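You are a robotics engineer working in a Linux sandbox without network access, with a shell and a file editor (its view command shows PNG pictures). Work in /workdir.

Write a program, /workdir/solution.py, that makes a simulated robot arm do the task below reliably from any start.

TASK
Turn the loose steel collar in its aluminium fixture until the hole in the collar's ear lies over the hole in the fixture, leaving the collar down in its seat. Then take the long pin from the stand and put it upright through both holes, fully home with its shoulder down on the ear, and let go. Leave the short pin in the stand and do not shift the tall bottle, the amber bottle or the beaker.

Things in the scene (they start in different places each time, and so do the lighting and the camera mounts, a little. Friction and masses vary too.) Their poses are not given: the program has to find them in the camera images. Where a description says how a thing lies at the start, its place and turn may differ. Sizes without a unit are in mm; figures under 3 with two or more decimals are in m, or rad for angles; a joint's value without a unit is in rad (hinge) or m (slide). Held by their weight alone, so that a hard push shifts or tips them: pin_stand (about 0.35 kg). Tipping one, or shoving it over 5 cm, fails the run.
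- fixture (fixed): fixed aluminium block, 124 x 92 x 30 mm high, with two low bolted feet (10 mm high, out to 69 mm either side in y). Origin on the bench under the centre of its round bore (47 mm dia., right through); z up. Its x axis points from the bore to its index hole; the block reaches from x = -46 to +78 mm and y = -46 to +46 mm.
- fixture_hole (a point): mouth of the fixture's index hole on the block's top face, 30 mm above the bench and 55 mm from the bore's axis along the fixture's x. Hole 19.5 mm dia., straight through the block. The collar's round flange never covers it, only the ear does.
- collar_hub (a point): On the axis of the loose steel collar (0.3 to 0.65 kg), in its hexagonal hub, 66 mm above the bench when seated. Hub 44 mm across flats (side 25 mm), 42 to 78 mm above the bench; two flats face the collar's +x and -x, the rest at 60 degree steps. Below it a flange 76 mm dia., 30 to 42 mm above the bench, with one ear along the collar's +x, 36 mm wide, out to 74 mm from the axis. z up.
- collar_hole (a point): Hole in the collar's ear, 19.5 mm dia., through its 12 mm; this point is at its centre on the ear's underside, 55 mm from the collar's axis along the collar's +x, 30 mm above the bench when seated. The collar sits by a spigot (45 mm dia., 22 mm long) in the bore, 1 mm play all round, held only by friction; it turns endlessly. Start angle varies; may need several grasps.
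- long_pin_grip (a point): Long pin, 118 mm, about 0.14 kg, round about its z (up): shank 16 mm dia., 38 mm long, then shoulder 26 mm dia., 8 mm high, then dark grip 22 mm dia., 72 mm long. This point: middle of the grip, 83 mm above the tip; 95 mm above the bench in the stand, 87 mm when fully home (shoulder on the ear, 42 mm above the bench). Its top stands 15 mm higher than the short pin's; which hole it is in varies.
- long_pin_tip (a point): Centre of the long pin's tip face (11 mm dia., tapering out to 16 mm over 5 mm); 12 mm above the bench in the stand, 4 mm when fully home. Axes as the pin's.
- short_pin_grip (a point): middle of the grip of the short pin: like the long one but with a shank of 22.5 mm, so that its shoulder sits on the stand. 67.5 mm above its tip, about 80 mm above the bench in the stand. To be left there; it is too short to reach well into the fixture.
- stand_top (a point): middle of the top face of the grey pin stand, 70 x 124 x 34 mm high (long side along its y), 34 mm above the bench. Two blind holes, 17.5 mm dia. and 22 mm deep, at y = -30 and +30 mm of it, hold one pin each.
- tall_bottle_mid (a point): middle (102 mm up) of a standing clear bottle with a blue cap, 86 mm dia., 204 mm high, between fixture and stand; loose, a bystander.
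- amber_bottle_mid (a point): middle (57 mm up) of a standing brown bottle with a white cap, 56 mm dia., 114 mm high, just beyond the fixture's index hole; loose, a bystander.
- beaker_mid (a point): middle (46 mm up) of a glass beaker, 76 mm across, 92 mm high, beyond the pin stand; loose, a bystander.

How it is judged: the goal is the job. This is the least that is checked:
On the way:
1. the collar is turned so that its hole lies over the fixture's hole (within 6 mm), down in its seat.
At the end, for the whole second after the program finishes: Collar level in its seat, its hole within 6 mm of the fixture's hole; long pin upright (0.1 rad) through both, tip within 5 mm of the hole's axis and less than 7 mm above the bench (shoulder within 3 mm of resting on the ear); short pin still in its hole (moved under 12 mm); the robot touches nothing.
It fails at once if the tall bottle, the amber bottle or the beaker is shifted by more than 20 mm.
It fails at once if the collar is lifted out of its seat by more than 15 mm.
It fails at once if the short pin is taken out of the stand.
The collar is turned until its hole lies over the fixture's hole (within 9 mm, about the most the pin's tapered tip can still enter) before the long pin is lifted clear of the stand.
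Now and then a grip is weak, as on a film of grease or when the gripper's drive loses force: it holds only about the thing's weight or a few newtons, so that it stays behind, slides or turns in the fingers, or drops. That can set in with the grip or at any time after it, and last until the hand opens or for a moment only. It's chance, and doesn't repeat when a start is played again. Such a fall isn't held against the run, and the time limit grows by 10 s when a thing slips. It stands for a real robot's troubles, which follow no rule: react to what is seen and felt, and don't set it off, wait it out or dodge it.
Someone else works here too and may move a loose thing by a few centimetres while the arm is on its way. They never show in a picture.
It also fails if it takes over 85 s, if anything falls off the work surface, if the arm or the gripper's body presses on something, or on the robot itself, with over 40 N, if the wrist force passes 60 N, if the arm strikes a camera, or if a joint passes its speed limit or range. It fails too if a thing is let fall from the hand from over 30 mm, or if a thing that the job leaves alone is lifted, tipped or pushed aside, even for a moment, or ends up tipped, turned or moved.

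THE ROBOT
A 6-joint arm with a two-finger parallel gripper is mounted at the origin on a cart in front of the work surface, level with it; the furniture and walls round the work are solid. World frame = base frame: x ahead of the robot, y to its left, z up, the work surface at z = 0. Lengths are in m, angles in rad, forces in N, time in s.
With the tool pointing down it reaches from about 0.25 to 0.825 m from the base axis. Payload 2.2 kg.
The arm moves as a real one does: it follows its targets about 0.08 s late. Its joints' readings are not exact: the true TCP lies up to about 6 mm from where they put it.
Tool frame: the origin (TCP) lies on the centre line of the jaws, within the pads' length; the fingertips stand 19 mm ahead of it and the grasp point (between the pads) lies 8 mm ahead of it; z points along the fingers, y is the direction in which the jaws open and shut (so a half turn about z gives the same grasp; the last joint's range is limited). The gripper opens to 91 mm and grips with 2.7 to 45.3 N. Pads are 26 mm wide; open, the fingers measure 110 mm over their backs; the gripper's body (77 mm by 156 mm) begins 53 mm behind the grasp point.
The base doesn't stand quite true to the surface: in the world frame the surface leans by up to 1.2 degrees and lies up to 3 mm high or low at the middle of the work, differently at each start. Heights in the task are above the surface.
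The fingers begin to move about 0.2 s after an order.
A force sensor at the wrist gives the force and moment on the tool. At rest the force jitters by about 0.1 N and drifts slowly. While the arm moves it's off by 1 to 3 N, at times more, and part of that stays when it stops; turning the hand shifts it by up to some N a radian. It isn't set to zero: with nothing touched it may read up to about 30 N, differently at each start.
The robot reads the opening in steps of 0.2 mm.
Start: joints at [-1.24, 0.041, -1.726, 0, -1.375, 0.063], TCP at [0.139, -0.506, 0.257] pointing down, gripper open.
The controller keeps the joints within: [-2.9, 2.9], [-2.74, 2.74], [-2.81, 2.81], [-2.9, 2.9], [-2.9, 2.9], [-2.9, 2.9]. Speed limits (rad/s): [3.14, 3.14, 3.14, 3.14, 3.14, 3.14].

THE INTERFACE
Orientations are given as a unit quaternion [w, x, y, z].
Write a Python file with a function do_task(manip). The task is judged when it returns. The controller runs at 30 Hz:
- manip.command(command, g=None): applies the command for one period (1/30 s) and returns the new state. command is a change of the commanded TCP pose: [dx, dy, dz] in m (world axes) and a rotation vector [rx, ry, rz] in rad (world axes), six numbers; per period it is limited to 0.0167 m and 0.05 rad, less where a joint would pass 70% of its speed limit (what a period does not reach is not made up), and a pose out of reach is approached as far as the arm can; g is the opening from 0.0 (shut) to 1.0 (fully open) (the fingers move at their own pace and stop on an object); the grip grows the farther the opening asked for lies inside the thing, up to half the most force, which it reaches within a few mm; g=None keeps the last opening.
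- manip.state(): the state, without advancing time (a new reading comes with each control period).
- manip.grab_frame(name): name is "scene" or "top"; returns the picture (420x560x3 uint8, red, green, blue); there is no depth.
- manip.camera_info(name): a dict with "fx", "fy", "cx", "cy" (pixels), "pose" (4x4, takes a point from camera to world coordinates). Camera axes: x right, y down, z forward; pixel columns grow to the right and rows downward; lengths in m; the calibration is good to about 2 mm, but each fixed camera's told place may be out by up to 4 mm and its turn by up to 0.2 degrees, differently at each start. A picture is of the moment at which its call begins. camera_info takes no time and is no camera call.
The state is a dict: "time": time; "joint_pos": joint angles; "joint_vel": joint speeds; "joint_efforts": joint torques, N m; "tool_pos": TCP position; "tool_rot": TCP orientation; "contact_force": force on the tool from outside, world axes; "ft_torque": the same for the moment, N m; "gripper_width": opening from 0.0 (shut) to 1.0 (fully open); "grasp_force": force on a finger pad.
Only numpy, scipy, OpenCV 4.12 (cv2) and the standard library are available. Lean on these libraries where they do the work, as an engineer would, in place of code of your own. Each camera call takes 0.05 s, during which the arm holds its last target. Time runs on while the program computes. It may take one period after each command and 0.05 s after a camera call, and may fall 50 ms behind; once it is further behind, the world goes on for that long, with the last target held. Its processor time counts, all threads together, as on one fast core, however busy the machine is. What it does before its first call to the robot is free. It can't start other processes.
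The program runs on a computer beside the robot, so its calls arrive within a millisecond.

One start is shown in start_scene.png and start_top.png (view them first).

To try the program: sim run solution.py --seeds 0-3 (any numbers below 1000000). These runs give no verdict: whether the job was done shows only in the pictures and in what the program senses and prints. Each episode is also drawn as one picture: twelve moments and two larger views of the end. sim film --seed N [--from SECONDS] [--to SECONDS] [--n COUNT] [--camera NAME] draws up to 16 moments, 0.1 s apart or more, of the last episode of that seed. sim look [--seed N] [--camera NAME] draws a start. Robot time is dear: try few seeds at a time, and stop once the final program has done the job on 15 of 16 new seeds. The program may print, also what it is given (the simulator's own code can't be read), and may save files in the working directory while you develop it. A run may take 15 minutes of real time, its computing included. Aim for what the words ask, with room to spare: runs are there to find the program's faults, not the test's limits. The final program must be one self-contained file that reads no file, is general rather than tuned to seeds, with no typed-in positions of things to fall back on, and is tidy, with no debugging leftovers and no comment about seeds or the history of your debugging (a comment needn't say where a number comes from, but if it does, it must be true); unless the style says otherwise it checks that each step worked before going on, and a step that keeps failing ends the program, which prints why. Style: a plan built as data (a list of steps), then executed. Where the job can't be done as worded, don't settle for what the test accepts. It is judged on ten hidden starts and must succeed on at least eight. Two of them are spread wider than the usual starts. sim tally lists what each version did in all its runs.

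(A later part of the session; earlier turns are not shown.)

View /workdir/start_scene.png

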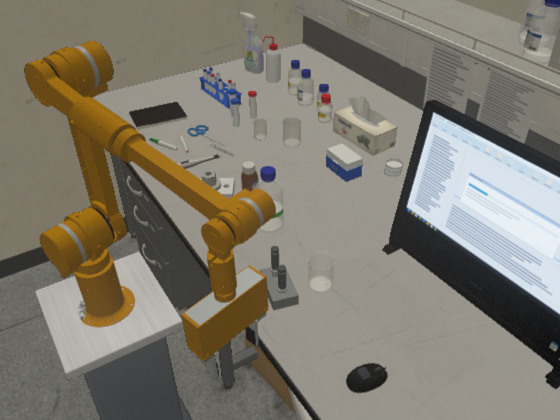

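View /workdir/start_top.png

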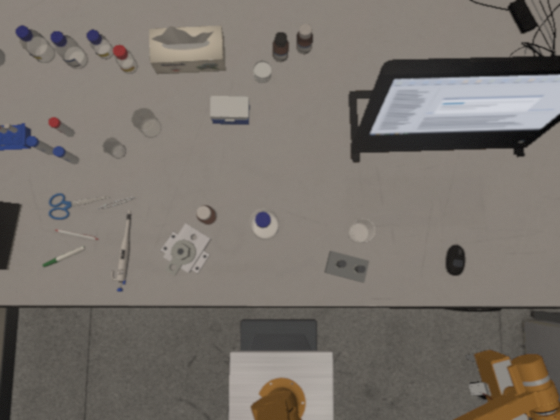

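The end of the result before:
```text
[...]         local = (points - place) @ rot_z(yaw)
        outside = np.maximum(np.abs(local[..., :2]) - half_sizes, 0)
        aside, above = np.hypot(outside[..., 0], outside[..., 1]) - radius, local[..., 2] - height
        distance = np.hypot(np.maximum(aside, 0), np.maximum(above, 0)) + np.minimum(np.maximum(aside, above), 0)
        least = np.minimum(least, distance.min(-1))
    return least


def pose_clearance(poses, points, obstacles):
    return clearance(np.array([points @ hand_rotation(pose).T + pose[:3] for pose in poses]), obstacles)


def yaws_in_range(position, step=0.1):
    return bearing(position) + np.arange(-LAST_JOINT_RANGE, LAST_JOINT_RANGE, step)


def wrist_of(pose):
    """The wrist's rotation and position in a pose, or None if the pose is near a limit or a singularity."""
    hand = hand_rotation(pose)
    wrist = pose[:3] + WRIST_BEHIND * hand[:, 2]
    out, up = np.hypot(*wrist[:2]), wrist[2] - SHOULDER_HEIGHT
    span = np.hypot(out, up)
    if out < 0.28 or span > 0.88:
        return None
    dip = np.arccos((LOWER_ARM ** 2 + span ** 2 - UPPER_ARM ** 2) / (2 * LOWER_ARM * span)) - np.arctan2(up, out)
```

View /workdir/pics/film_43_200.png

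View /workdir/pics/film_43_201.png

```bash
cd /workdir && sed -n 700,1050p solution.py
```

```bash
cd /workdir && sed -n 1050,1380p solution.py
```

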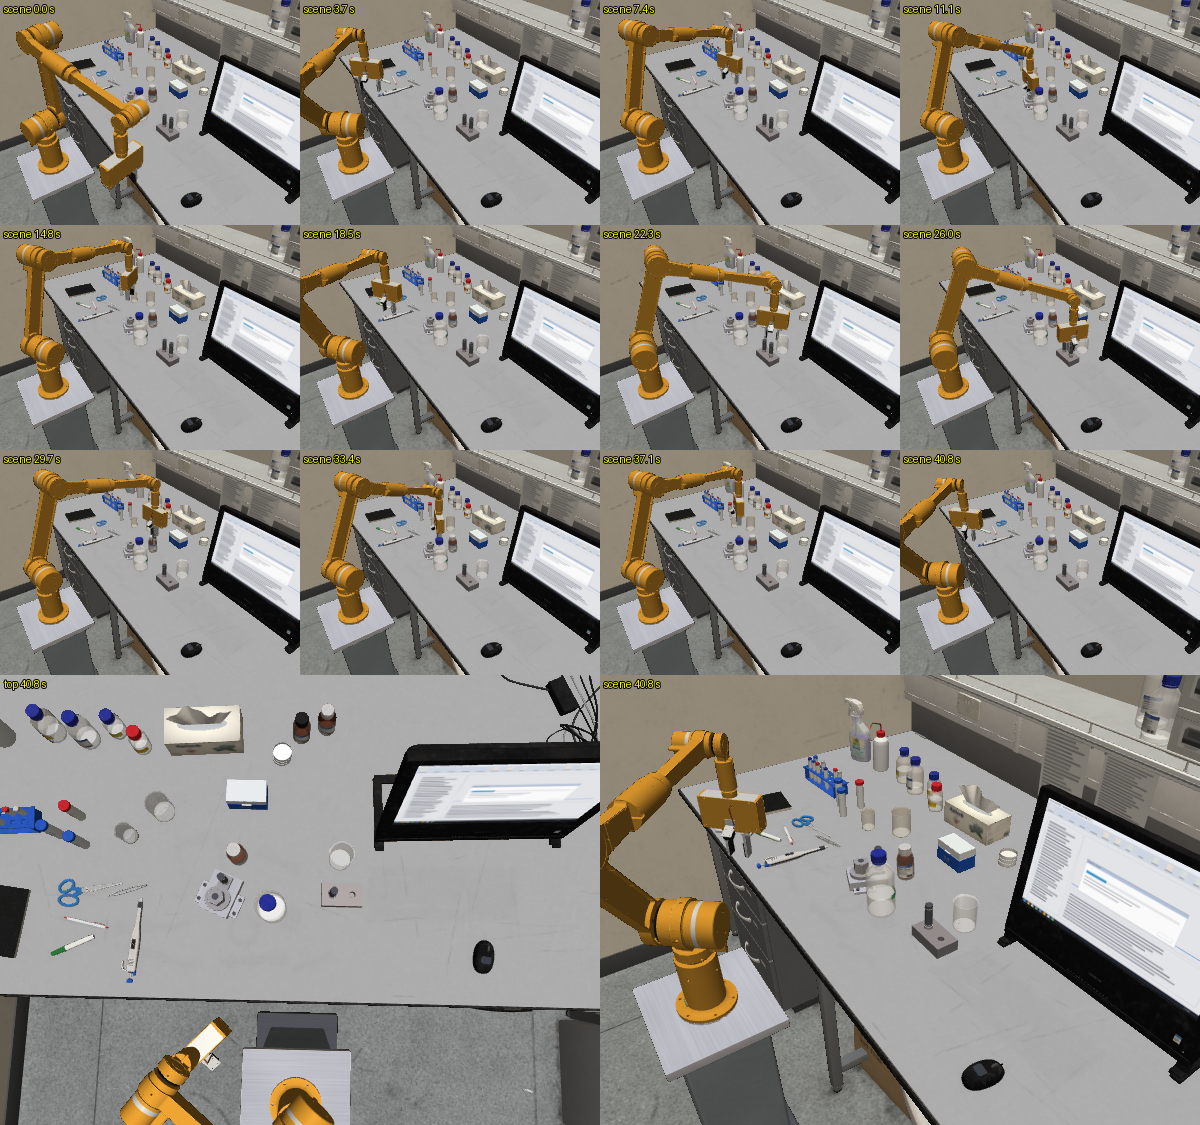

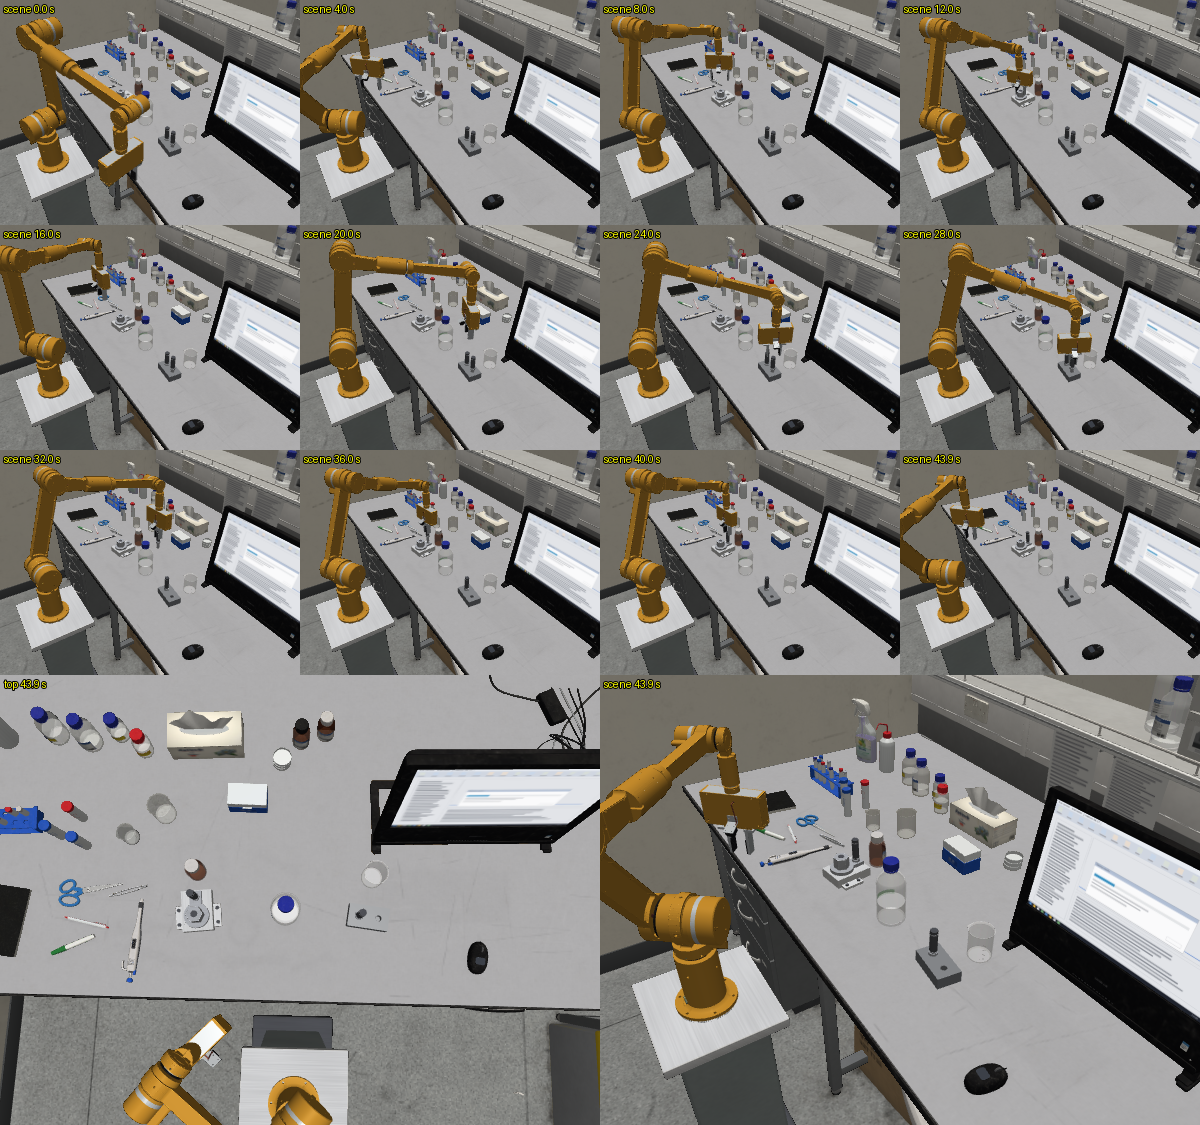

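```text
    dip = np.arccos((LOWER_ARM ** 2 + span ** 2 - UPPER_ARM ** 2) / (2 * LOWER_ARM * span)) - np.arctan2(up, out)
    forearm = rot_z(bearing(wrist)) @ rot_y(dip)
    along, left, above = -hand[:, 2] @ forearm
    roll, bend = np.arctan2(left, -above), np.arccos(along)
    rolled = forearm @ Rotation.from_rotvec([roll, 0, 0]).as_matrix()
    plain = pose[3] - bearing(wrist)
    last = plain + wrap(bearing((rolled @ rot_y(bend - np.pi / 2)).T @ hand[:, 0]) - plain)
    usable = abs(roll) < 1.6 and 0.45 < bend < 2.3 and max(abs(last), abs(plain)) <= LAST_JOINT_RANGE
    return (rolled, wrist) if usable else None


def room_at(pose, points, obstacles):
    """Clearance of the hand and the wrist in a pose that is come to from above; negative if it cannot be taken."""
    wrist = wrist_of(pose)
    if wrist is None or wrist_of(np.r_[pose[:2], TRAVEL_HEIGHT, pose[3:]]) is None:
        return -1.0
    hand = points @ hand_rotation(pose).T + pose[:3]
    over_bench = hand[points[:, 2] > 40 * MM, 2].min()
    return min(float(clearance(np.r_[hand, WRIST_POINTS @ wrist[0].T + wrist[1]], obstacles)), over_bench)


def roomiest(poses, points, obstacles, yaw_now):
    """(pose, room): the most room, and among poses with ample room the least turning."""
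    room = np.array([room_at(pose, points, obstacles) for pose in poses])
    best = np.argmax(np.minimum(room, 30 * MM) - 1.5 * MM * np.abs(np.array(poses)[:, 3] - yaw_now))
    return poses[best], room[best]


def plan_turn(hub, collar_yaw, turn, obstacles):
    """A grasp on two flats of the hub and as much of the turn as can be made with it: (pose, angle)."""
    yaws = yaws_in_range(hub, 0.04)
    starts = collar_yaw + np.pi / 6 + np.arange(-18, 19) * np.pi / 3
    starts = starts[(starts > yaws[0]) & (starts < yaws[-1])]
    options = []
    for height in (66 * MM, 72 * MM):
        position = hub + (height + GRASP_AHEAD) * UP
        room = pose_clearance([np.r_[position, yaw, 0] for yaw in yaws], hand_points(FULL_OPENING), obstacles)
        for start in starts:
            angles = np.linspace(0, turn, 60)
            along = np.minimum.accumulate(np.interp(start + angles, yaws, room, left=-1, right=-1))
            for margin in (20 * MM, 14 * MM, 9 * MM, 4 * MM):
                if along[0] >= margin:
                    angle = angles[along >= margin][-1]
                    rest = abs(turn - angle)
                    grasps = 1 + np.ceil(rest / max(abs(angle), 1e-3) - 1e-6)
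                    cost = grasps + 18 * MM / margin + 30 * (height - 66 * MM) + 0.05 * abs(start - bearing(hub))
                    options.append((cost, np.r_[position, start, 0], angle))
    require(options, "there is no room for the hand round the hub")
    return min(options, key=lambda option: option[0])[1:]


def plan_carry(start, goal, points, obstacles):
    """A curve from pose to pose that keeps the fingers and the pin away from the obstacles."""
    def curve(bulge):
        return lambda u: start + u * (goal - start) + 4 * u * (1 - u) * np.r_[bulge, 0, 0]

    def cost(bulge):
        poses = np.array([curve(bulge)(u) for u in np.linspace(0, 1, 30)])
        room = pose_clearance(poses, points, obstacles)
        radii = np.hypot(poses[:, 0], poses[:, 1])
        outside = np.maximum(min(0.42, radii[0], radii[-1]) - radii, 0) + np.maximum(radii - 0.76, 0)
        return (np.linalg.norm(bulge) + 3 * outside.max() + 2 * np.maximum(50 * MM - room, 0).mean()
                + 30 * max(20 * MM - room.min(), 0))

    along = heading(bearing(goal - start))
    across = np.cross(UP, along)
    bulges = [a * across + b * along for a in np.arange(-0.2, 0.21, 0.025) for b in (-0.06, 0, 0.06)]
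    return curve(min(bulges, key=cost))


# ---------------------------------------------------------------- what the robot knows

FINGERS_SHORT = 1.8 * MM    # by touch, the fingers work this much nearer the base than the hand's box is seen


class Bench:
    """Where things are. Poses are kept as the top camera sees them; to_arm() brings them to the arm's terms."""

    def __init__(self, manip, arm):
        self.manip, self.arm = manip, arm
        self.top = Camera("top", manip.camera_info("top"), 0.8)
        self.side = Camera("scene", manip.camera_info("scene"), 0.55)
        self.views = {}             # camera: last picture of the unobstructed bench
        self.stale = {}             # camera: mask of where that picture does not show the bench as it is
        self.fixture = self.stand = self.tall = self.amber = self.beaker = self.long_hole = None
        self.furniture = []
        self.pin = None             # the long pin's rotation and the position of its tip
        self.before_pin = {}        # camera: last view before the long pin was taken
        self.side_shift = {}        # thing: how far off the side camera sees it, or None if hidden
        self.hand_shift = {}        # camera: how far off it sees the hand

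    def grab(self, camera):
        return self.manip.grab_frame(camera.name)

    def grab_both(self):
        return {camera: self.grab(camera) for camera in (self.top, self.side)}

    def photograph(self):
        self.views = self.grab_both()
        self.stale = {camera: self.arm.outline(camera, image.shape) for camera, image in self.views.items()}

    def pin_taken(self):
        self.before_pin = self.before_pin or self.views
        for camera, image in self.views.items():
            self.stale[camera] |= camera.outline([(LONG_PIN, *self.pin)], image.shape, 4)

    def bottles(self):
        return [upright(TALL_BOTTLE, self.tall), upright(AMBER_BOTTLE, self.amber)]

    def side_hidden(self, bodies):
        """Mask of what may hide the bodies from the side camera."""
        def distance(body):
            return np.linalg.norm((body[2] - self.side.pos)[:2])
        in_front = [body for body in self.bottles() if distance(body) < distance(bodies[0])]
        return self.side.outline(in_front, self.views[self.side].shape, 4) | self.stale[self.side]

    def side_patch(self, bodies):
        return Patch(self.side, self.views[self.side], bodies, 6, self.side_hidden(bodies))

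    def see_fixture(self):
        image = self.views[self.top]
        x = find_fixture(self.top, image) if self.fixture is None else self.fixture
        patch = Patch(self.top, image, [upright(FIXTURE + COLLAR_SWEEP, on_bench(x), x[2])], 3)
        starts = [np.r_[x[:3], x[2] + angle, 0, 0] for angle in np.arange(36) * np.pi / 18]
        start = min(starts, key=lambda x: patch.cost(fixture_model(x)))
        self.fixture, _ = patch.fit(fixture_model, start, [1.5 * MM, 1.5 * MM, 0.025, 0.03, 1.5 * MM, 1.5 * MM], 8)

    def see_fixture_from_side(self):
        bodies = fixture_model(self.fixture)
        patch = self.side_patch(bodies)
        self.side_shift["fixture"] = search_shift(patch, bodies)[0] if patch.visible > 0.3 else None

    def see_bottles(self):
        image, bore = self.views[self.top], on_bench(self.fixture)
        self.amber = find_amber_bottle(self.top, image, bore + 0.13 * heading(self.fixture[2]))
        self.tall = find_tall_bottle(self.top, image, bore)

    def see_stand(self):
        """Finds the stand with both pins in it, and which is the long one if the side camera can tell."""
        image = self.views[self.top]
        others = fixture_model(self.fixture) + self.bottles()
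        taken = self.top.outline(others, image.shape, 2)
        x = find_stand(self.top, image, taken)
        if self.stand is not None:
            x[2] = self.stand[2] + wrap(x[2] - self.stand[2], np.pi)
        models = [stand_model(x, hole, self.side) for hole in (0, 1)]
        patch = self.side_patch(models[0] + models[1])
        fits = [search_shift(patch, model) for model in models] if patch.visible > 0.15 else None
        if fits and self.long_hole is None:
            costs = [cost for _, cost in fits]
            if max(costs) > 1.25 * min(costs) + 60:
                self.long_hole = int(np.argmin(costs))
        hole = self.long_hole or 0
        patch = Patch(self.top, image, stand_model(x, hole, self.top), hidden=taken)
        steps = [1.5 * MM, 1.5 * MM, 0.03] + [1.5 * MM] * 4
        x, cost = patch.fit(lambda x: stand_model(x, hole, self.top), x, steps)
        if self.before_pin:
            without = patch.cost(stand_model(x, hole, self.top, long_there=False))
            require(cost < without, "the long pin is not to be seen")
        self.stand = x
        self.side_shift["stand"] = fits[hole][0] if fits and self.long_hole is not None else None
        taken = self.top.outline(others + stand_model(x, hole, self.top), image.shape, 8)
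        self.beaker = find_beaker(self.top, image, on_bench(x), taken)
        self.furniture = find_furniture(self.top, image, taken)
        self.choose_pin(self.long_hole)

    def choose_pin(self, hole):
        self.long_hole = hole
        self.pin = None if hole is None else (np.eye(3), stand_holes(self.stand)[hole])
        self.side_shift["pin"] = self.side_shift["stand"]

    def new_pin_patch(self, camera, bodies, margin):
        """A patch for a pin that was not there in the views from before it was taken."""
        hidden = self.side_hidden(bodies) if camera is self.side else self.stale[camera]
        return Patch(camera, self.views[camera], bodies, margin, hidden, self.before_pin[camera])

    def see_pin_in_fixture(self):
        """How far above home the long pin stands in the ear's hole, or None if it is not there."""
        def pin(lift, shift=0.0):
            return [upright(PIN_HEAD, self.holes()[1] + (EAR_TOP - SHANK + lift) * UP + shift)]
        core = self.top.outline([upright([Prism(disc(4), 80, 118, "")], pin(0)[0][2])], self.views[self.top].shape)
        shade = self.views[self.top][core].mean() / self.before_pin[self.top][core].mean()
        patch = self.new_pin_patch(self.top, pin(0) + pin(30 * MM), 8)
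        shift, cost = fit_shift(patch, pin(0))
        if shade > 0.8 or cost > 0.6 * patch.cost([]) or np.linalg.norm(shift) > 10 * MM:
            return None
        lift, side = 0.0, self.side_shift["fixture"]
        patch = self.new_pin_patch(self.side, pin(0) + pin(40 * MM), 5)
        if side is not None and patch.visible > 0.6:
            lift = min(np.arange(-4, 42, 2) * MM, key=lambda lift: patch.cost(pin(lift, side)))
        self.pin, self.side_shift["pin"] = pin(lift)[0][1:], side
        return lift

    def lying_pin(self, place, rest):
        """place: the grip's x and y as if on the bench, and the heading from tip to top.
        rest: the slope, and how much higher the grip lies along the top camera's line of sight."""
        rot = rot_z(place[2]) @ rot_y(np.pi / 2 - rest[0])
        grip = self.top.at_height(self.top.project(np.r_[place[:2], LYING_AXIS]), LYING_AXIS + rest[1])
        return [(LONG_PIN, rot, grip - PIN_GRIP * rot[:, 2])]

    def see_fallen_pin(self):
        """Looks for a dark grip where there was none before; returns whether the pin is found lying there."""
        image = self.views[self.top]
        darker = image.mean(2) < 0.8 * self.before_pin[self.top].mean(2)
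        darker &= work_area(self.top, image.shape) & ~self.stale[self.top]
        count, labels, stats, _ = cv2.connectedComponentsWithStats(darker.astype(np.uint8))
        fits = []
        for label in [i for i in range(1, count) if 60 < stats[i, cv2.CC_STAT_AREA] < 500]:
            spots = np.array([self.top.at_height(pixel, LYING_AXIS) for pixel in np.argwhere(labels == label)[:, ::-1]])
            axis = np.linalg.eigh(np.cov(spots.T))[1][:, 2]
            ways = [self.fit_lying_pin(np.r_[spots.mean(0)[:2], bearing(sign * axis)]) for sign in (1, -1)]
            fits.append(max(ways, key=lambda way: way[1]))
        misfit, _, body, side = min(fits, key=lambda fit: fit[0], default=(1.0, None, None, None))
        if misfit < 0.6:
            self.pin, self.side_shift["pin"] = body[1:], side
        return misfit < 0.6

    def fit_lying_pin(self, place):
        """(misfit, how much the pictures have changed where the shank would be, the pin, its side shift)."""
        flat = np.array([-0.03, 0.0])
        rests = [flat + [slope, rise * MM] for slope in np.arange(-7, 8) * 0.1 for rise in range(0, 70, 7)
                 if rise + 5 > max(80 * slope, -38 * slope)]
        known = [self.side_shift[thing] for thing in ("fixture", "stand") if self.side_shift[thing] is not None]
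        rest, side = flat, np.mean(known or [np.zeros(3)], 0)

        def from_side(rest):
            return moved(self.lying_pin(place, rest), side)
        patch = self.new_pin_patch(self.side, [from_side(rest)[0] for rest in rests], 4)
        seen = self.new_pin_patch(self.side, from_side(flat), 2).visible > 0.6
        if seen:
            rest, _ = patch.fit(from_side, min(rests, key=lambda rest: patch.cost(from_side(rest))), [0.03, 2 * MM])
            if rest[1] < 10 * MM and abs(rest[0] - flat[0]) < 0.12:
                rest = flat
        patch = self.new_pin_patch(self.top, self.lying_pin(place, rest), 6)
        place, cost = patch.fit(lambda place: self.lying_pin(place, rest), place, [1.5 * MM, 1.5 * MM, 0.03])
        misfit, pin = cost / patch.cost([]), self.lying_pin(place, rest)
        if seen:
            side = side + search_shift(self.new_pin_patch(self.side, from_side(rest), 6), from_side(rest))[0]
        shank = [([Prism(disc(6), 4, 30, "")], *pin[0][1:])]
        patches = [self.new_pin_patch(self.top, shank, 0), self.new_pin_patch(self.side, moved(shank, side), 0)]
        change = sum(np.median(np.abs(p.pixels - p.backdrop).max(1)) for p in patches if len(p.pixels))
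        return misfit, change, pin[0], side if seen else None

    def see_hand(self, camera, image):
        """How far off a camera sees the hand from where the arm's joints put it."""
        shift = self.hand_shift.get(camera)
        for _ in range(2):
            hand, wrist = self.arm.bodies(0.0 if shift is None else shift)
            hidden = camera.outline([(HAND_EXTRAS, *hand), (WRIST, *wrist)], image.shape, 1) | self.stale[camera]
            patch = Patch(camera, image, [(HAND_BOX, *hand)], 4, hidden, self.views[camera])
            step, _ = (search_shift if shift is None else fit_shift)(patch, [(HAND_BOX, *hand)])
            shift = step if shift is None else shift + step
        require(np.linalg.norm(shift) < 25 * MM, "the hand is not where the cameras expect it")
        self.hand_shift[camera] = shift

    def to_arm(self, point, thing):
        """What to add to a point of a thing, as seen from the top, to get it in the arm's terms.

        Crosses the two cameras' lines of sight, each corrected by how that camera sees the hand nearby."""
        sights = [(self.top, np.zeros(3), 0.5 * MM), (self.side, self.side_shift.get(thing), 1.2 * MM)]
        normal, total = np.outer(UP, UP) / (6 * MM) ** 2, np.zeros(3)
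        for camera, shift, spread in sights:
            if shift is not None:
                ray = (point - camera.pos) / np.linalg.norm(point - camera.pos)
                across = (np.eye(3) - np.outer(ray, ray)) / spread ** 2
                normal, total = normal + across, total + across @ (shift - self.hand_shift[camera])
        return np.linalg.solve(normal, total) + FINGERS_SHORT * heading(bearing(point))

    def unchanged(self, bodies, pictures):
        """Whether the bodies still look as in the last unobstructed views, as far as the arm lets them be seen."""
        for camera, image in pictures.items():
            region = camera.outline(bodies, image.shape, 2) & ~self.arm.outline(camera, image.shape)
            region &= ~self.stale[camera]
            differs = np.abs(image[region].astype(int) - self.views[camera][region]).max(1) > 22
            if differs.sum() > 25 + 0.04 * len(differs):
                return False
        return True

    def obstacles(self, offset, hub=True):
        bore, yaw = on_bench(self.fixture), self.fixture[2]
        things = [post(self.tall, 43, 175), post(self.tall, 27, 204), post(self.amber, 28, 114),
                  post(self.beaker, 42, 92), block(on_bench(self.stand), self.stand[2], (35, 62), 34)]
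        things += [post(on_bench(tip), 13, 115) for i, tip in enumerate(stand_holes(self.stand)) if i != self.long_hole]
        if hub:
            things += [*[block(bore, self.fixture[3] + k * np.pi / 3, (23, 13.5), 78) for k in range(3)],
                       post(bore, 38, 42), block(bore + 16 * MM * heading(yaw), yaw, (62, 46), 30),
                       block(bore, yaw, (33, 69), 12), block(self.holes()[1], self.fixture[3], (19, 18), 42)]
        return [(place + offset, *rest) for place, *rest in things]

    def leaning_obstacles(self, offset):
        """A leaning hand reaches well out to the side, so the furniture counts as well."""
        return self.obstacles(offset) + [block(*thing, 500) for thing in self.furniture]

    def holes(self):
        """The fixture's hole and the ear's hole, at the height of the bench."""
        x = self.fixture
        return (on_bench(x) + HOLE_REACH * heading(x[2]), on_bench(x[:2] + x[4:6]) + HOLE_REACH * heading(x[3]))

    def turn_needed(self):
        x = self.fixture
        return wrap(bearing(self.holes()[0] - on_bench(x[:2] + x[4:6])) - x[3])


# ---------------------------------------------------------------- the job

LOOKOUT = np.array([0.21, 0.22, 0.27, 0.8, 0.0])    # the arm is out of both cameras' way here
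PIN_OPENING = 50 * MM
FIRM_GRIP = 10.0            # N on a pad
TIME_LIMIT = 85.0
TRIES = 4
HOLE_SEARCH = [np.zeros(3)] + [4 * MM * heading(a) for a in np.radians([0, 180, 60, 240, 120, 300])]


def pose_for_tip(held, tip, yaw):
    """The pose that holds the pin upright with its tip at a point."""
    pose = np.array([0, 0, 0, yaw, -held[2]])
    pose[:3] = tip - held_pin(held, hand_rotation(pose), np.zeros(3))[2]
    return pose


class Job:
    """The steps. Each checks its own outcome and raises StepFailed if it is not as it should be."""

    def __init__(self, manip):
        self.arm = Arm(manip)
        self.bench = Bench(manip, self.arm)
        self.offsets = {}           # thing: from the top camera's terms to the arm's, near that thing
        self.yaw_error = 0.0        # by how much the collar ends up short of where the hand turns it
        self.surveyed = False       # whether the last survey still holds
        self.as_grasped = None      # how the pin sat in the hand when it was taken
        self.pin_home = False
        self.missed_hole = False
        self.felt_home = False

    # ---- shared moves

    def rise(self, height):
        """Goes straight up, gently at first, and sets the hand upright."""
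        arm = self.arm
        if arm.pose[2] < HOVER_HEIGHT - 20 * MM:
            arm.move_to_height(min(arm.pose[2] + 40 * MM, height), speed=0.1)
        if arm.pose[2] < height - 10 * MM:
            arm.move_to_height(height, speed=0.35)
        arm.move(np.r_[arm.pose[:4], 0.0])

    def travel(self, goal):
        arm = self.arm
        height = TRAVEL_HEIGHT + (PIN_LENGTH - TIPS_AHEAD if arm.carrying else 0)
        self.rise(height)
        arm.swing(np.r_[goal[:2], max(goal[2], height), goal[3:]])
        if not arm.carrying:
```

```text
        if not arm.carrying:
            arm.move(goal)
        arm.settle()

    def hover_over(self, point, thing):
        """Goes above a point of a thing and finds there how the cameras and the arm disagree."""
        self.surveyed = False
        by_bottle = np.linalg.norm((point - self.bench.tall)[:2]) < 0.1
        self.travel(np.r_[point[:2], TRAVEL_HEIGHT if by_bottle else HOVER_HEIGHT, bearing(point), 0])
        for camera, image in self.bench.grab_both().items():
            self.bench.see_hand(camera, image)
        self.offsets[thing] = self.bench.to_arm(point, thing)
        return self.offsets[thing]

    def confirm_in_place(self, things):
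        """Checks that the things, each a list of bodies, and the bottles are still where they were seen."""
        pictures = self.bench.grab_both()
        for bodies in things + [[bottle] for bottle in self.bench.bottles()]:
            require(self.bench.unchanged(bodies, pictures), "something has been moved")

    def line_up(self, pose, height):
        """Takes a pose's yaw, pitch and place on high, then comes down to a height."""
        arm = self.arm
        if abs(pose[4]) > 0.1:
            arm.move(np.r_[pose[:2], TRAVEL_HEIGHT, pose[3], 0.0])
        arm.move(np.r_[pose[:2], arm.pose[2], pose[3:]], turn_rate=0.7 if abs(pose[4]) > 0.1 else 1.35)
        arm.move_to_height(min(arm.pose[2], height), speed=0.2, limit=10.0)
        arm.settle()

    def descend_round(self, pose, things, overlap):
        """Lowers the open hand to a grasp, looking again before and after the fingers pass the thing's top.

        A leaning hand has to go right down to the bench, and does the last of the way by feel."""
        arm = self.arm
        self.confirm_in_place(things)
        self.line_up(pose, pose[2] + overlap + 15 * MM)
        self.confirm_in_place(things)
        by_feel = 10 * MM if pose[4] else 0.0
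        arm.move(arm.pose + np.r_[pose[:3] + by_feel * UP - arm.position, 0, 0], speed=0.08, limit=7.0)
        arm.settle()
        if by_feel and arm.press_down(pose[2] - 2 * MM, force=3.5):
            arm.ease_off()
        self.confirm_in_place(things)

    def let_go(self):
        arm = self.arm
        arm.carrying = False
        opening = min(arm.opening + 17 * MM, FULL_OPENING)
        arm.set_jaws(opening)
        require(arm.opening > opening - 3 * MM, "the fingers do not open")

    # ---- looking

    def survey(self):
        arm, bench = self.arm, self.bench
        self.surveyed = False
        if not arm.carrying and arm.pad_force > 0:
            self.let_go()
        self.travel(LOOKOUT)
        bench.photograph()
        if bench.before_pin and not arm.carrying:
            lift = bench.see_pin_in_fixture()
            self.pin_home = lift is not None and lift < 7 * MM
            if lift is not None:
                self.surveyed = True
                return
        bench.see_fixture()
        bench.see_bottles()
        bench.see_fixture_from_side()
        if not arm.carrying and not (bench.before_pin and bench.see_fallen_pin()):
            bench.see_stand()
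        self.surveyed = True

    # ---- the collar

    def collar_needs_turning(self):
        return not self.arm.carrying and not self.pin_home and abs(self.bench.turn_needed()) * HOLE_REACH > 2.5 * MM

    def turn_collar(self):
        arm, bench = self.arm, self.bench
        bore = on_bench(bench.fixture)
        arm.tick(opening=FULL_OPENING)
        offset = self.hover_over(bore + 0.05 * UP, "fixture")
        collar_yaw, turn = bench.fixture[3], bench.turn_needed()
        obstacles = bench.obstacles(offset, hub=False)
        for grasp in range(5):
            pose, angle = plan_turn(bore + offset, collar_yaw + self.yaw_error, turn, obstacles)
            self.descend_round(pose, [] if grasp else [fixture_model(bench.fixture)], 25 * MM)
            self.twist_hub(angle)
            self.let_go()
            collar_yaw, turn = collar_yaw + angle, turn - angle
            if abs(turn) < 1e-3:
                return
            arm.tick(opening=FULL_OPENING)
            arm.move_to_height(HOVER_HEIGHT, speed=0.25)
        raise StepFailed("the hand has too little room to turn the collar")

    def twist_hub(self, angle):
        arm = self.arm
        arm.set_jaws(54 * MM)
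        arm.set_jaws(34 * MM, lambda: arm.shift(arm.give_way()))
        width, start = arm.opening, arm.pose
        require(abs(width - 44 * MM) < 3 * MM, "the fingers are not on the hub's flats")
        leeway = np.array([8, 8, 2.5]) * MM
        turning = arm.timed(lambda u: start + [0, 0, 0, u * angle, 0], 0.1, 1.1)
        for yaw in [pose[3] for pose in turning] + [start[3] + angle] * 8:
            position = np.clip(arm.pose[:3] + arm.give_way(3.0), start[:3] - leeway, start[:3] + leeway)
            arm.tick(np.r_[position, yaw, 0])
            require(np.linalg.norm(arm.force) < 30, "the collar is jammed")
            require(arm.opening < width + 2.5 * MM, "the hub has slipped in the fingers")

    def check_collar(self):
        self.survey()
        if self.collar_needs_turning():
            self.yaw_error += self.bench.turn_needed() if abs(self.bench.turn_needed()) < 0.07 else 0.0
            raise StepFailed("the holes are not in line yet")

    # ---- the pin

    def feel_pins(self):
        """Touches the top of each pin with the shut fingers; the long one stands 15 mm higher."""
        arm, bench = self.arm, self.bench
        arm.tick(opening=0.0)
        offset = self.hover_over(on_bench(bench.stand) + 0.1 * UP, "stand")
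        heights = []
        for tip in stand_holes(bench.stand):
            top = tip + offset + (PIN_LENGTH + TIPS_AHEAD) * UP
            self.line_up(np.r_[top, arm.pose[3], 0], top[2] + 14 * MM)
            self.confirm_in_place([stand_model(bench.stand, 0, bench.side)])
            require(arm.press_down(top[2] - 30 * MM, force=3.5), "a pin's top is not to be felt")
            heights.append(arm.position[2])
            arm.move_to_height(HOVER_HEIGHT, speed=0.2)
        require(abs(abs(heights[0] - heights[1]) - 15.5 * MM) < 6 * MM, "the pins' heights are not as they should be")
        bench.choose_pin(int(np.argmax(heights)))

    def home_pose(self, held):
        """(pose, room) of the hand with the pin home."""
        offset = self.offsets["fixture"]
        tip = np.mean(self.bench.holes(), 0) + offset + (EAR_TOP - SHANK) * UP
        obstacles = self.bench.leaning_obstacles(offset) if abs(held[2]) > 0.2 else self.bench.obstacles(offset)
        return roomiest([pose_for_tip(held, tip, yaw) for yaw in yaws_in_range(tip)],
                        hand_points(38 * MM), obstacles, self.side_on(tip))

    def side_on(self, point):
        """The yaw at which the side camera looks along the line of the jaws."""
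        return bearing(point - self.bench.side.pos) - np.pi / 2

    def plan_grasp(self, grip, axis, offset):
        """(pose, held). A lying pin is taken with the hand leaning over its top, so that it can be set upright."""
        points = hand_points(PIN_OPENING)
        if axis[2] > 0.9:
            poses = [np.r_[grip + GRASP_AHEAD * UP, yaw, 0] for yaw in yaws_in_range(grip)]
            pose, room = roomiest(poses, points, self.bench.obstacles(offset), self.arm.pose[3])
            require(room > 2 * MM, "there is no room for the hand round the pin")
            return pose, np.array([0, -GRASP_AHEAD, 0])
        options = []
        for along, lean, way in product((8 * MM, -8 * MM, -20 * MM), np.radians([45, 35, 55, 25, 15]), (1, -1)):
            if along < 0 and any(room > 8 * MM for _, room, _, _ in options):
                break
            yaw = bearing(grip) + wrap(bearing(way * axis) - bearing(grip))
            pose = np.r_[grip + along * axis, yaw, way * lean]
            hand = hand_rotation(pose)
            pose[:3] += GRASP_AHEAD * hand[:, 2]
            lowest = (points @ hand.T)[:, 2].min() + pose[2]
            pose[2] += max(0.0, min(grip[2] - LYING_AXIS + 3 * MM - lowest, 9 * MM))
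            place, direction = (grip - pose[:3]) @ hand, axis @ hand
            held = np.array([place[0], place[2], np.arctan2(direction[0], direction[2])])
            room = room_at(pose, points, self.bench.leaning_obstacles(offset))
            if room > 2 * MM:
                room = min(room, self.home_pose(held)[1])
                options.append((min(room, 15 * MM) - 5 * MM * abs(lean - np.pi / 4), room, pose, held))
        _, room, pose, held = max(options, key=lambda option: option[0], default=(0, 0, None, None))
        require(room > 2 * MM, "the fallen pin lies where the hand cannot take it and set it upright")
        return pose, held

    def grasp_pin(self):
        arm, bench = self.arm, self.bench
        rotation, tip = bench.pin
        grip = tip + PIN_GRIP * rotation[:, 2]
        arm.tick(opening=PIN_OPENING)
        offset = self.hover_over(grip, "pin")
        self.offsets.setdefault("fixture", offset)
        pose, held = self.plan_grasp(grip + offset, rotation[:, 2], offset)
        things = [[(LONG_PIN, rotation, tip)], [upright(STAND, on_bench(bench.stand), bench.stand[2])],
                  fixture_model(bench.fixture)]
        self.descend_round(pose, things, 25 * MM if pose[4] else 50 * MM)
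        bench.pin_taken()
        arm.held = self.as_grasped = held
        self.close_on_pin()

    def close_on_pin(self):
        arm = self.arm
        arm.set_jaws(0.0, lambda: arm.shift(arm.give_way(1.0)))
        require(abs(arm.opening - 22 * MM) < 2.5 * MM, "the fingers are not on the pin's grip")
        arm.carrying = True

    def see_pin_in_hand(self):
        """Measures with the side camera how the pin sits in the fingers; returns whether it could."""
        arm, bench = self.arm, self.bench
        image = bench.grab(bench.side)
        bench.see_hand(bench.side, image)
        hand, _ = arm.bodies(bench.hand_shift[bench.side])
        axis = np.array([np.sin(self.as_grasped[2]), np.cos(self.as_grasped[2]), 0])
        starts = [self.as_grasped + slide * MM * axis + [0, 0, pitch]
                  for slide in range(-40, 16, 5) for pitch in np.arange(-3, 4) * 0.12]
        if abs(self.as_grasped[2]) > 0.5:
            starts += [self.as_grasped * [1, 1, share] for share in np.arange(0, 0.8, 0.1)]
        parts = fingers(arm.opening) + HAND_BOX + HAND_EXTRAS + HAND_RAILS
        hidden = bench.side.outline([(parts, *hand)], image.shape, 1) | bench.stale[bench.side]

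        def model(held):
            return [held_pin(held, *hand)]
        patch = Patch(bench.side, image, [model(held)[0] for held in starts], 4, hidden, bench.views[bench.side])
        start = min(starts, key=lambda held: patch.cost(model(held)) + 600 * np.linalg.norm((held - arm.held)[:2]))
        held, cost = patch.fit(model, start, [1.2 * MM, 1.5 * MM, 0.025], 8)
        pitch = self.as_grasped[2]
        if abs(held[2] - pitch) < 0.1:      # too little of the pin shows to trust so small a turn
            place, cost = patch.fit(lambda place: model(np.r_[place, pitch]), held[:2], [1.2 * MM, 1.5 * MM])
            held = np.r_[place, pitch]
        if cost < 0.65 * patch.cost([]):
            arm.held = held
        return arm.held is held

    def carry_height(self):
        return CARRY_HEIGHT + PIN_GRIP - self.arm.held[1]

    def lift_pin(self):
        arm = self.arm
        grasp = arm.pose
        for _ in range(TRIES):
            arm.draw_up(24 * MM, until=lambda: arm.pad_force < FIRM_GRIP)
            if arm.pad_force >= FIRM_GRIP:
                break
            print(f"{arm.state['time']:.1f} s, the grip is weak: setting the pin back to take it again")
            arm.press_down(grasp[2] + 1 * MM, force=3.5)
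            self.let_go()
            arm.move(grasp, speed=0.05, limit=7.0)
            self.close_on_pin()
        else:
            self.let_go()
            raise StepFailed("the grip stays weak")
        arm.move_to_height(max(self.carry_height(), TRAVEL_HEIGHT if arm.pose[4] else 0), speed=0.2)
        arm.move(np.r_[arm.pose[:4], 0.0], turn_rate=0.7)
        arm.settle()
        self.see_pin_in_hand()

    def carry_pin(self):
        arm, bench = self.arm, self.bench
        self.rise(self.carry_height())
        offset = self.offsets["fixture"]
        above = np.mean(bench.holes(), 0) + offset + self.carry_height() * UP
        _, axes, tip = held_pin(arm.held, np.eye(3), np.zeros(3))
        pin = box_points(-11, 11, -11, 11, 0, 80, 40) @ axes.T + tip
        points = np.r_[box_points(-13, 13, -21, 21, -19, 45, 40), pin]
        goal = np.r_[above, self.side_on(above), 0]
        arm.follow(plan_carry(arm.pose, goal, points, bench.obstacles(offset)), speed=0.35)
        arm.settle()
        self.surveyed = False
        self.confirm_in_place([])
        require(self.see_pin_in_hand() or self.as_grasped[2] == 0, "the pin is not in the fingers as it should be")

    def insert_pin(self):
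        """Lowers the pin to its full depth; after a miss it also tries round about.

        The shoulder is felt on the ear unless the grip is so weak that the fingers slide on down the pin."""
        arm = self.arm
        home, room = self.home_pose(arm.held)
        require(room > 2 * MM, "there is no room for the hand over the hole")
        clear = home[2] + SHANK + 8 * MM
        self.line_up(home, clear)
        for aside in HOLE_SEARCH if self.missed_hole else HOLE_SEARCH[:1]:
            arm.centre_on(home[:3] + aside)
            stopped = arm.press_down(home[2] - 8 * MM)
            if arm.position[2] < home[2] + 6 * MM:
                self.felt_home = stopped
                return
            arm.draw_up(clear - arm.pose[2])
            arm.settle()
        self.missed_hole = True
        raise StepFailed("the pin has not gone home")

    def check_pin(self):
        if self.felt_home and self.arm.state["time"] > TIME_LIMIT - 8:
            print("No time for a last look; the pin was felt to go home.")
            self.rise(HOVER_HEIGHT)
            return
        self.survey()
        require(self.pin_home, "the pin is not seen home in the fixture")


# ---------------------------------------------------------------- the plan

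# needed: whether the step still has to be done. again: the step to go back to if it fails
# with the pin in the hand; any other failure leads back to the survey.
Step = namedtuple("Step", "name action needed again", defaults=["survey the bench"])

PLAN = [
    Step("survey the bench", Job.survey, lambda job: not job.surveyed),
    Step("turn the collar", Job.turn_collar, Job.collar_needs_turning),
    Step("check the collar", Job.check_collar, lambda job: not job.surveyed),
    Step("feel which pin is long", Job.feel_pins, lambda job: job.bench.long_hole is None),
    Step("grasp the long pin", Job.grasp_pin, lambda job: not job.arm.carrying and not job.pin_home),
    Step("lift the pin", Job.lift_pin, lambda job: job.arm.carrying and not job.surveyed),
    Step("carry the pin", Job.carry_pin, lambda job: job.arm.carrying),
    Step("insert the pin", Job.insert_pin, lambda job: job.arm.carrying, again="carry the pin"),
    Step("let go", Job.let_go, lambda job: job.arm.carrying),
    Step("check the pin", Job.check_pin, lambda job: not job.pin_home),
]


def do_task(manip):
    job, names, failures, index = Job(manip), [step.name for step in PLAN], Counter(), 0
    while index < len(PLAN):
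        step = PLAN[index]
        try:
            if step.needed(job):
                step.action(job)
            index += 1
        except StepFailed as why:
            failures[step.name] += 1
            print(f"{job.arm.state['time']:.1f} s, {step.name}: {why}")
            if failures[step.name] >= TRIES:
                print(f"Giving up: '{step.name}' has failed {TRIES} times.")
                return
            index = names.index(step.again) if job.arm.carrying else 0
    apart = np.linalg.norm(np.subtract(*job.bench.holes()))
    print(f"Done: the long pin is home through both holes, which were seen {apart / MM:.1f} mm apart.")
```

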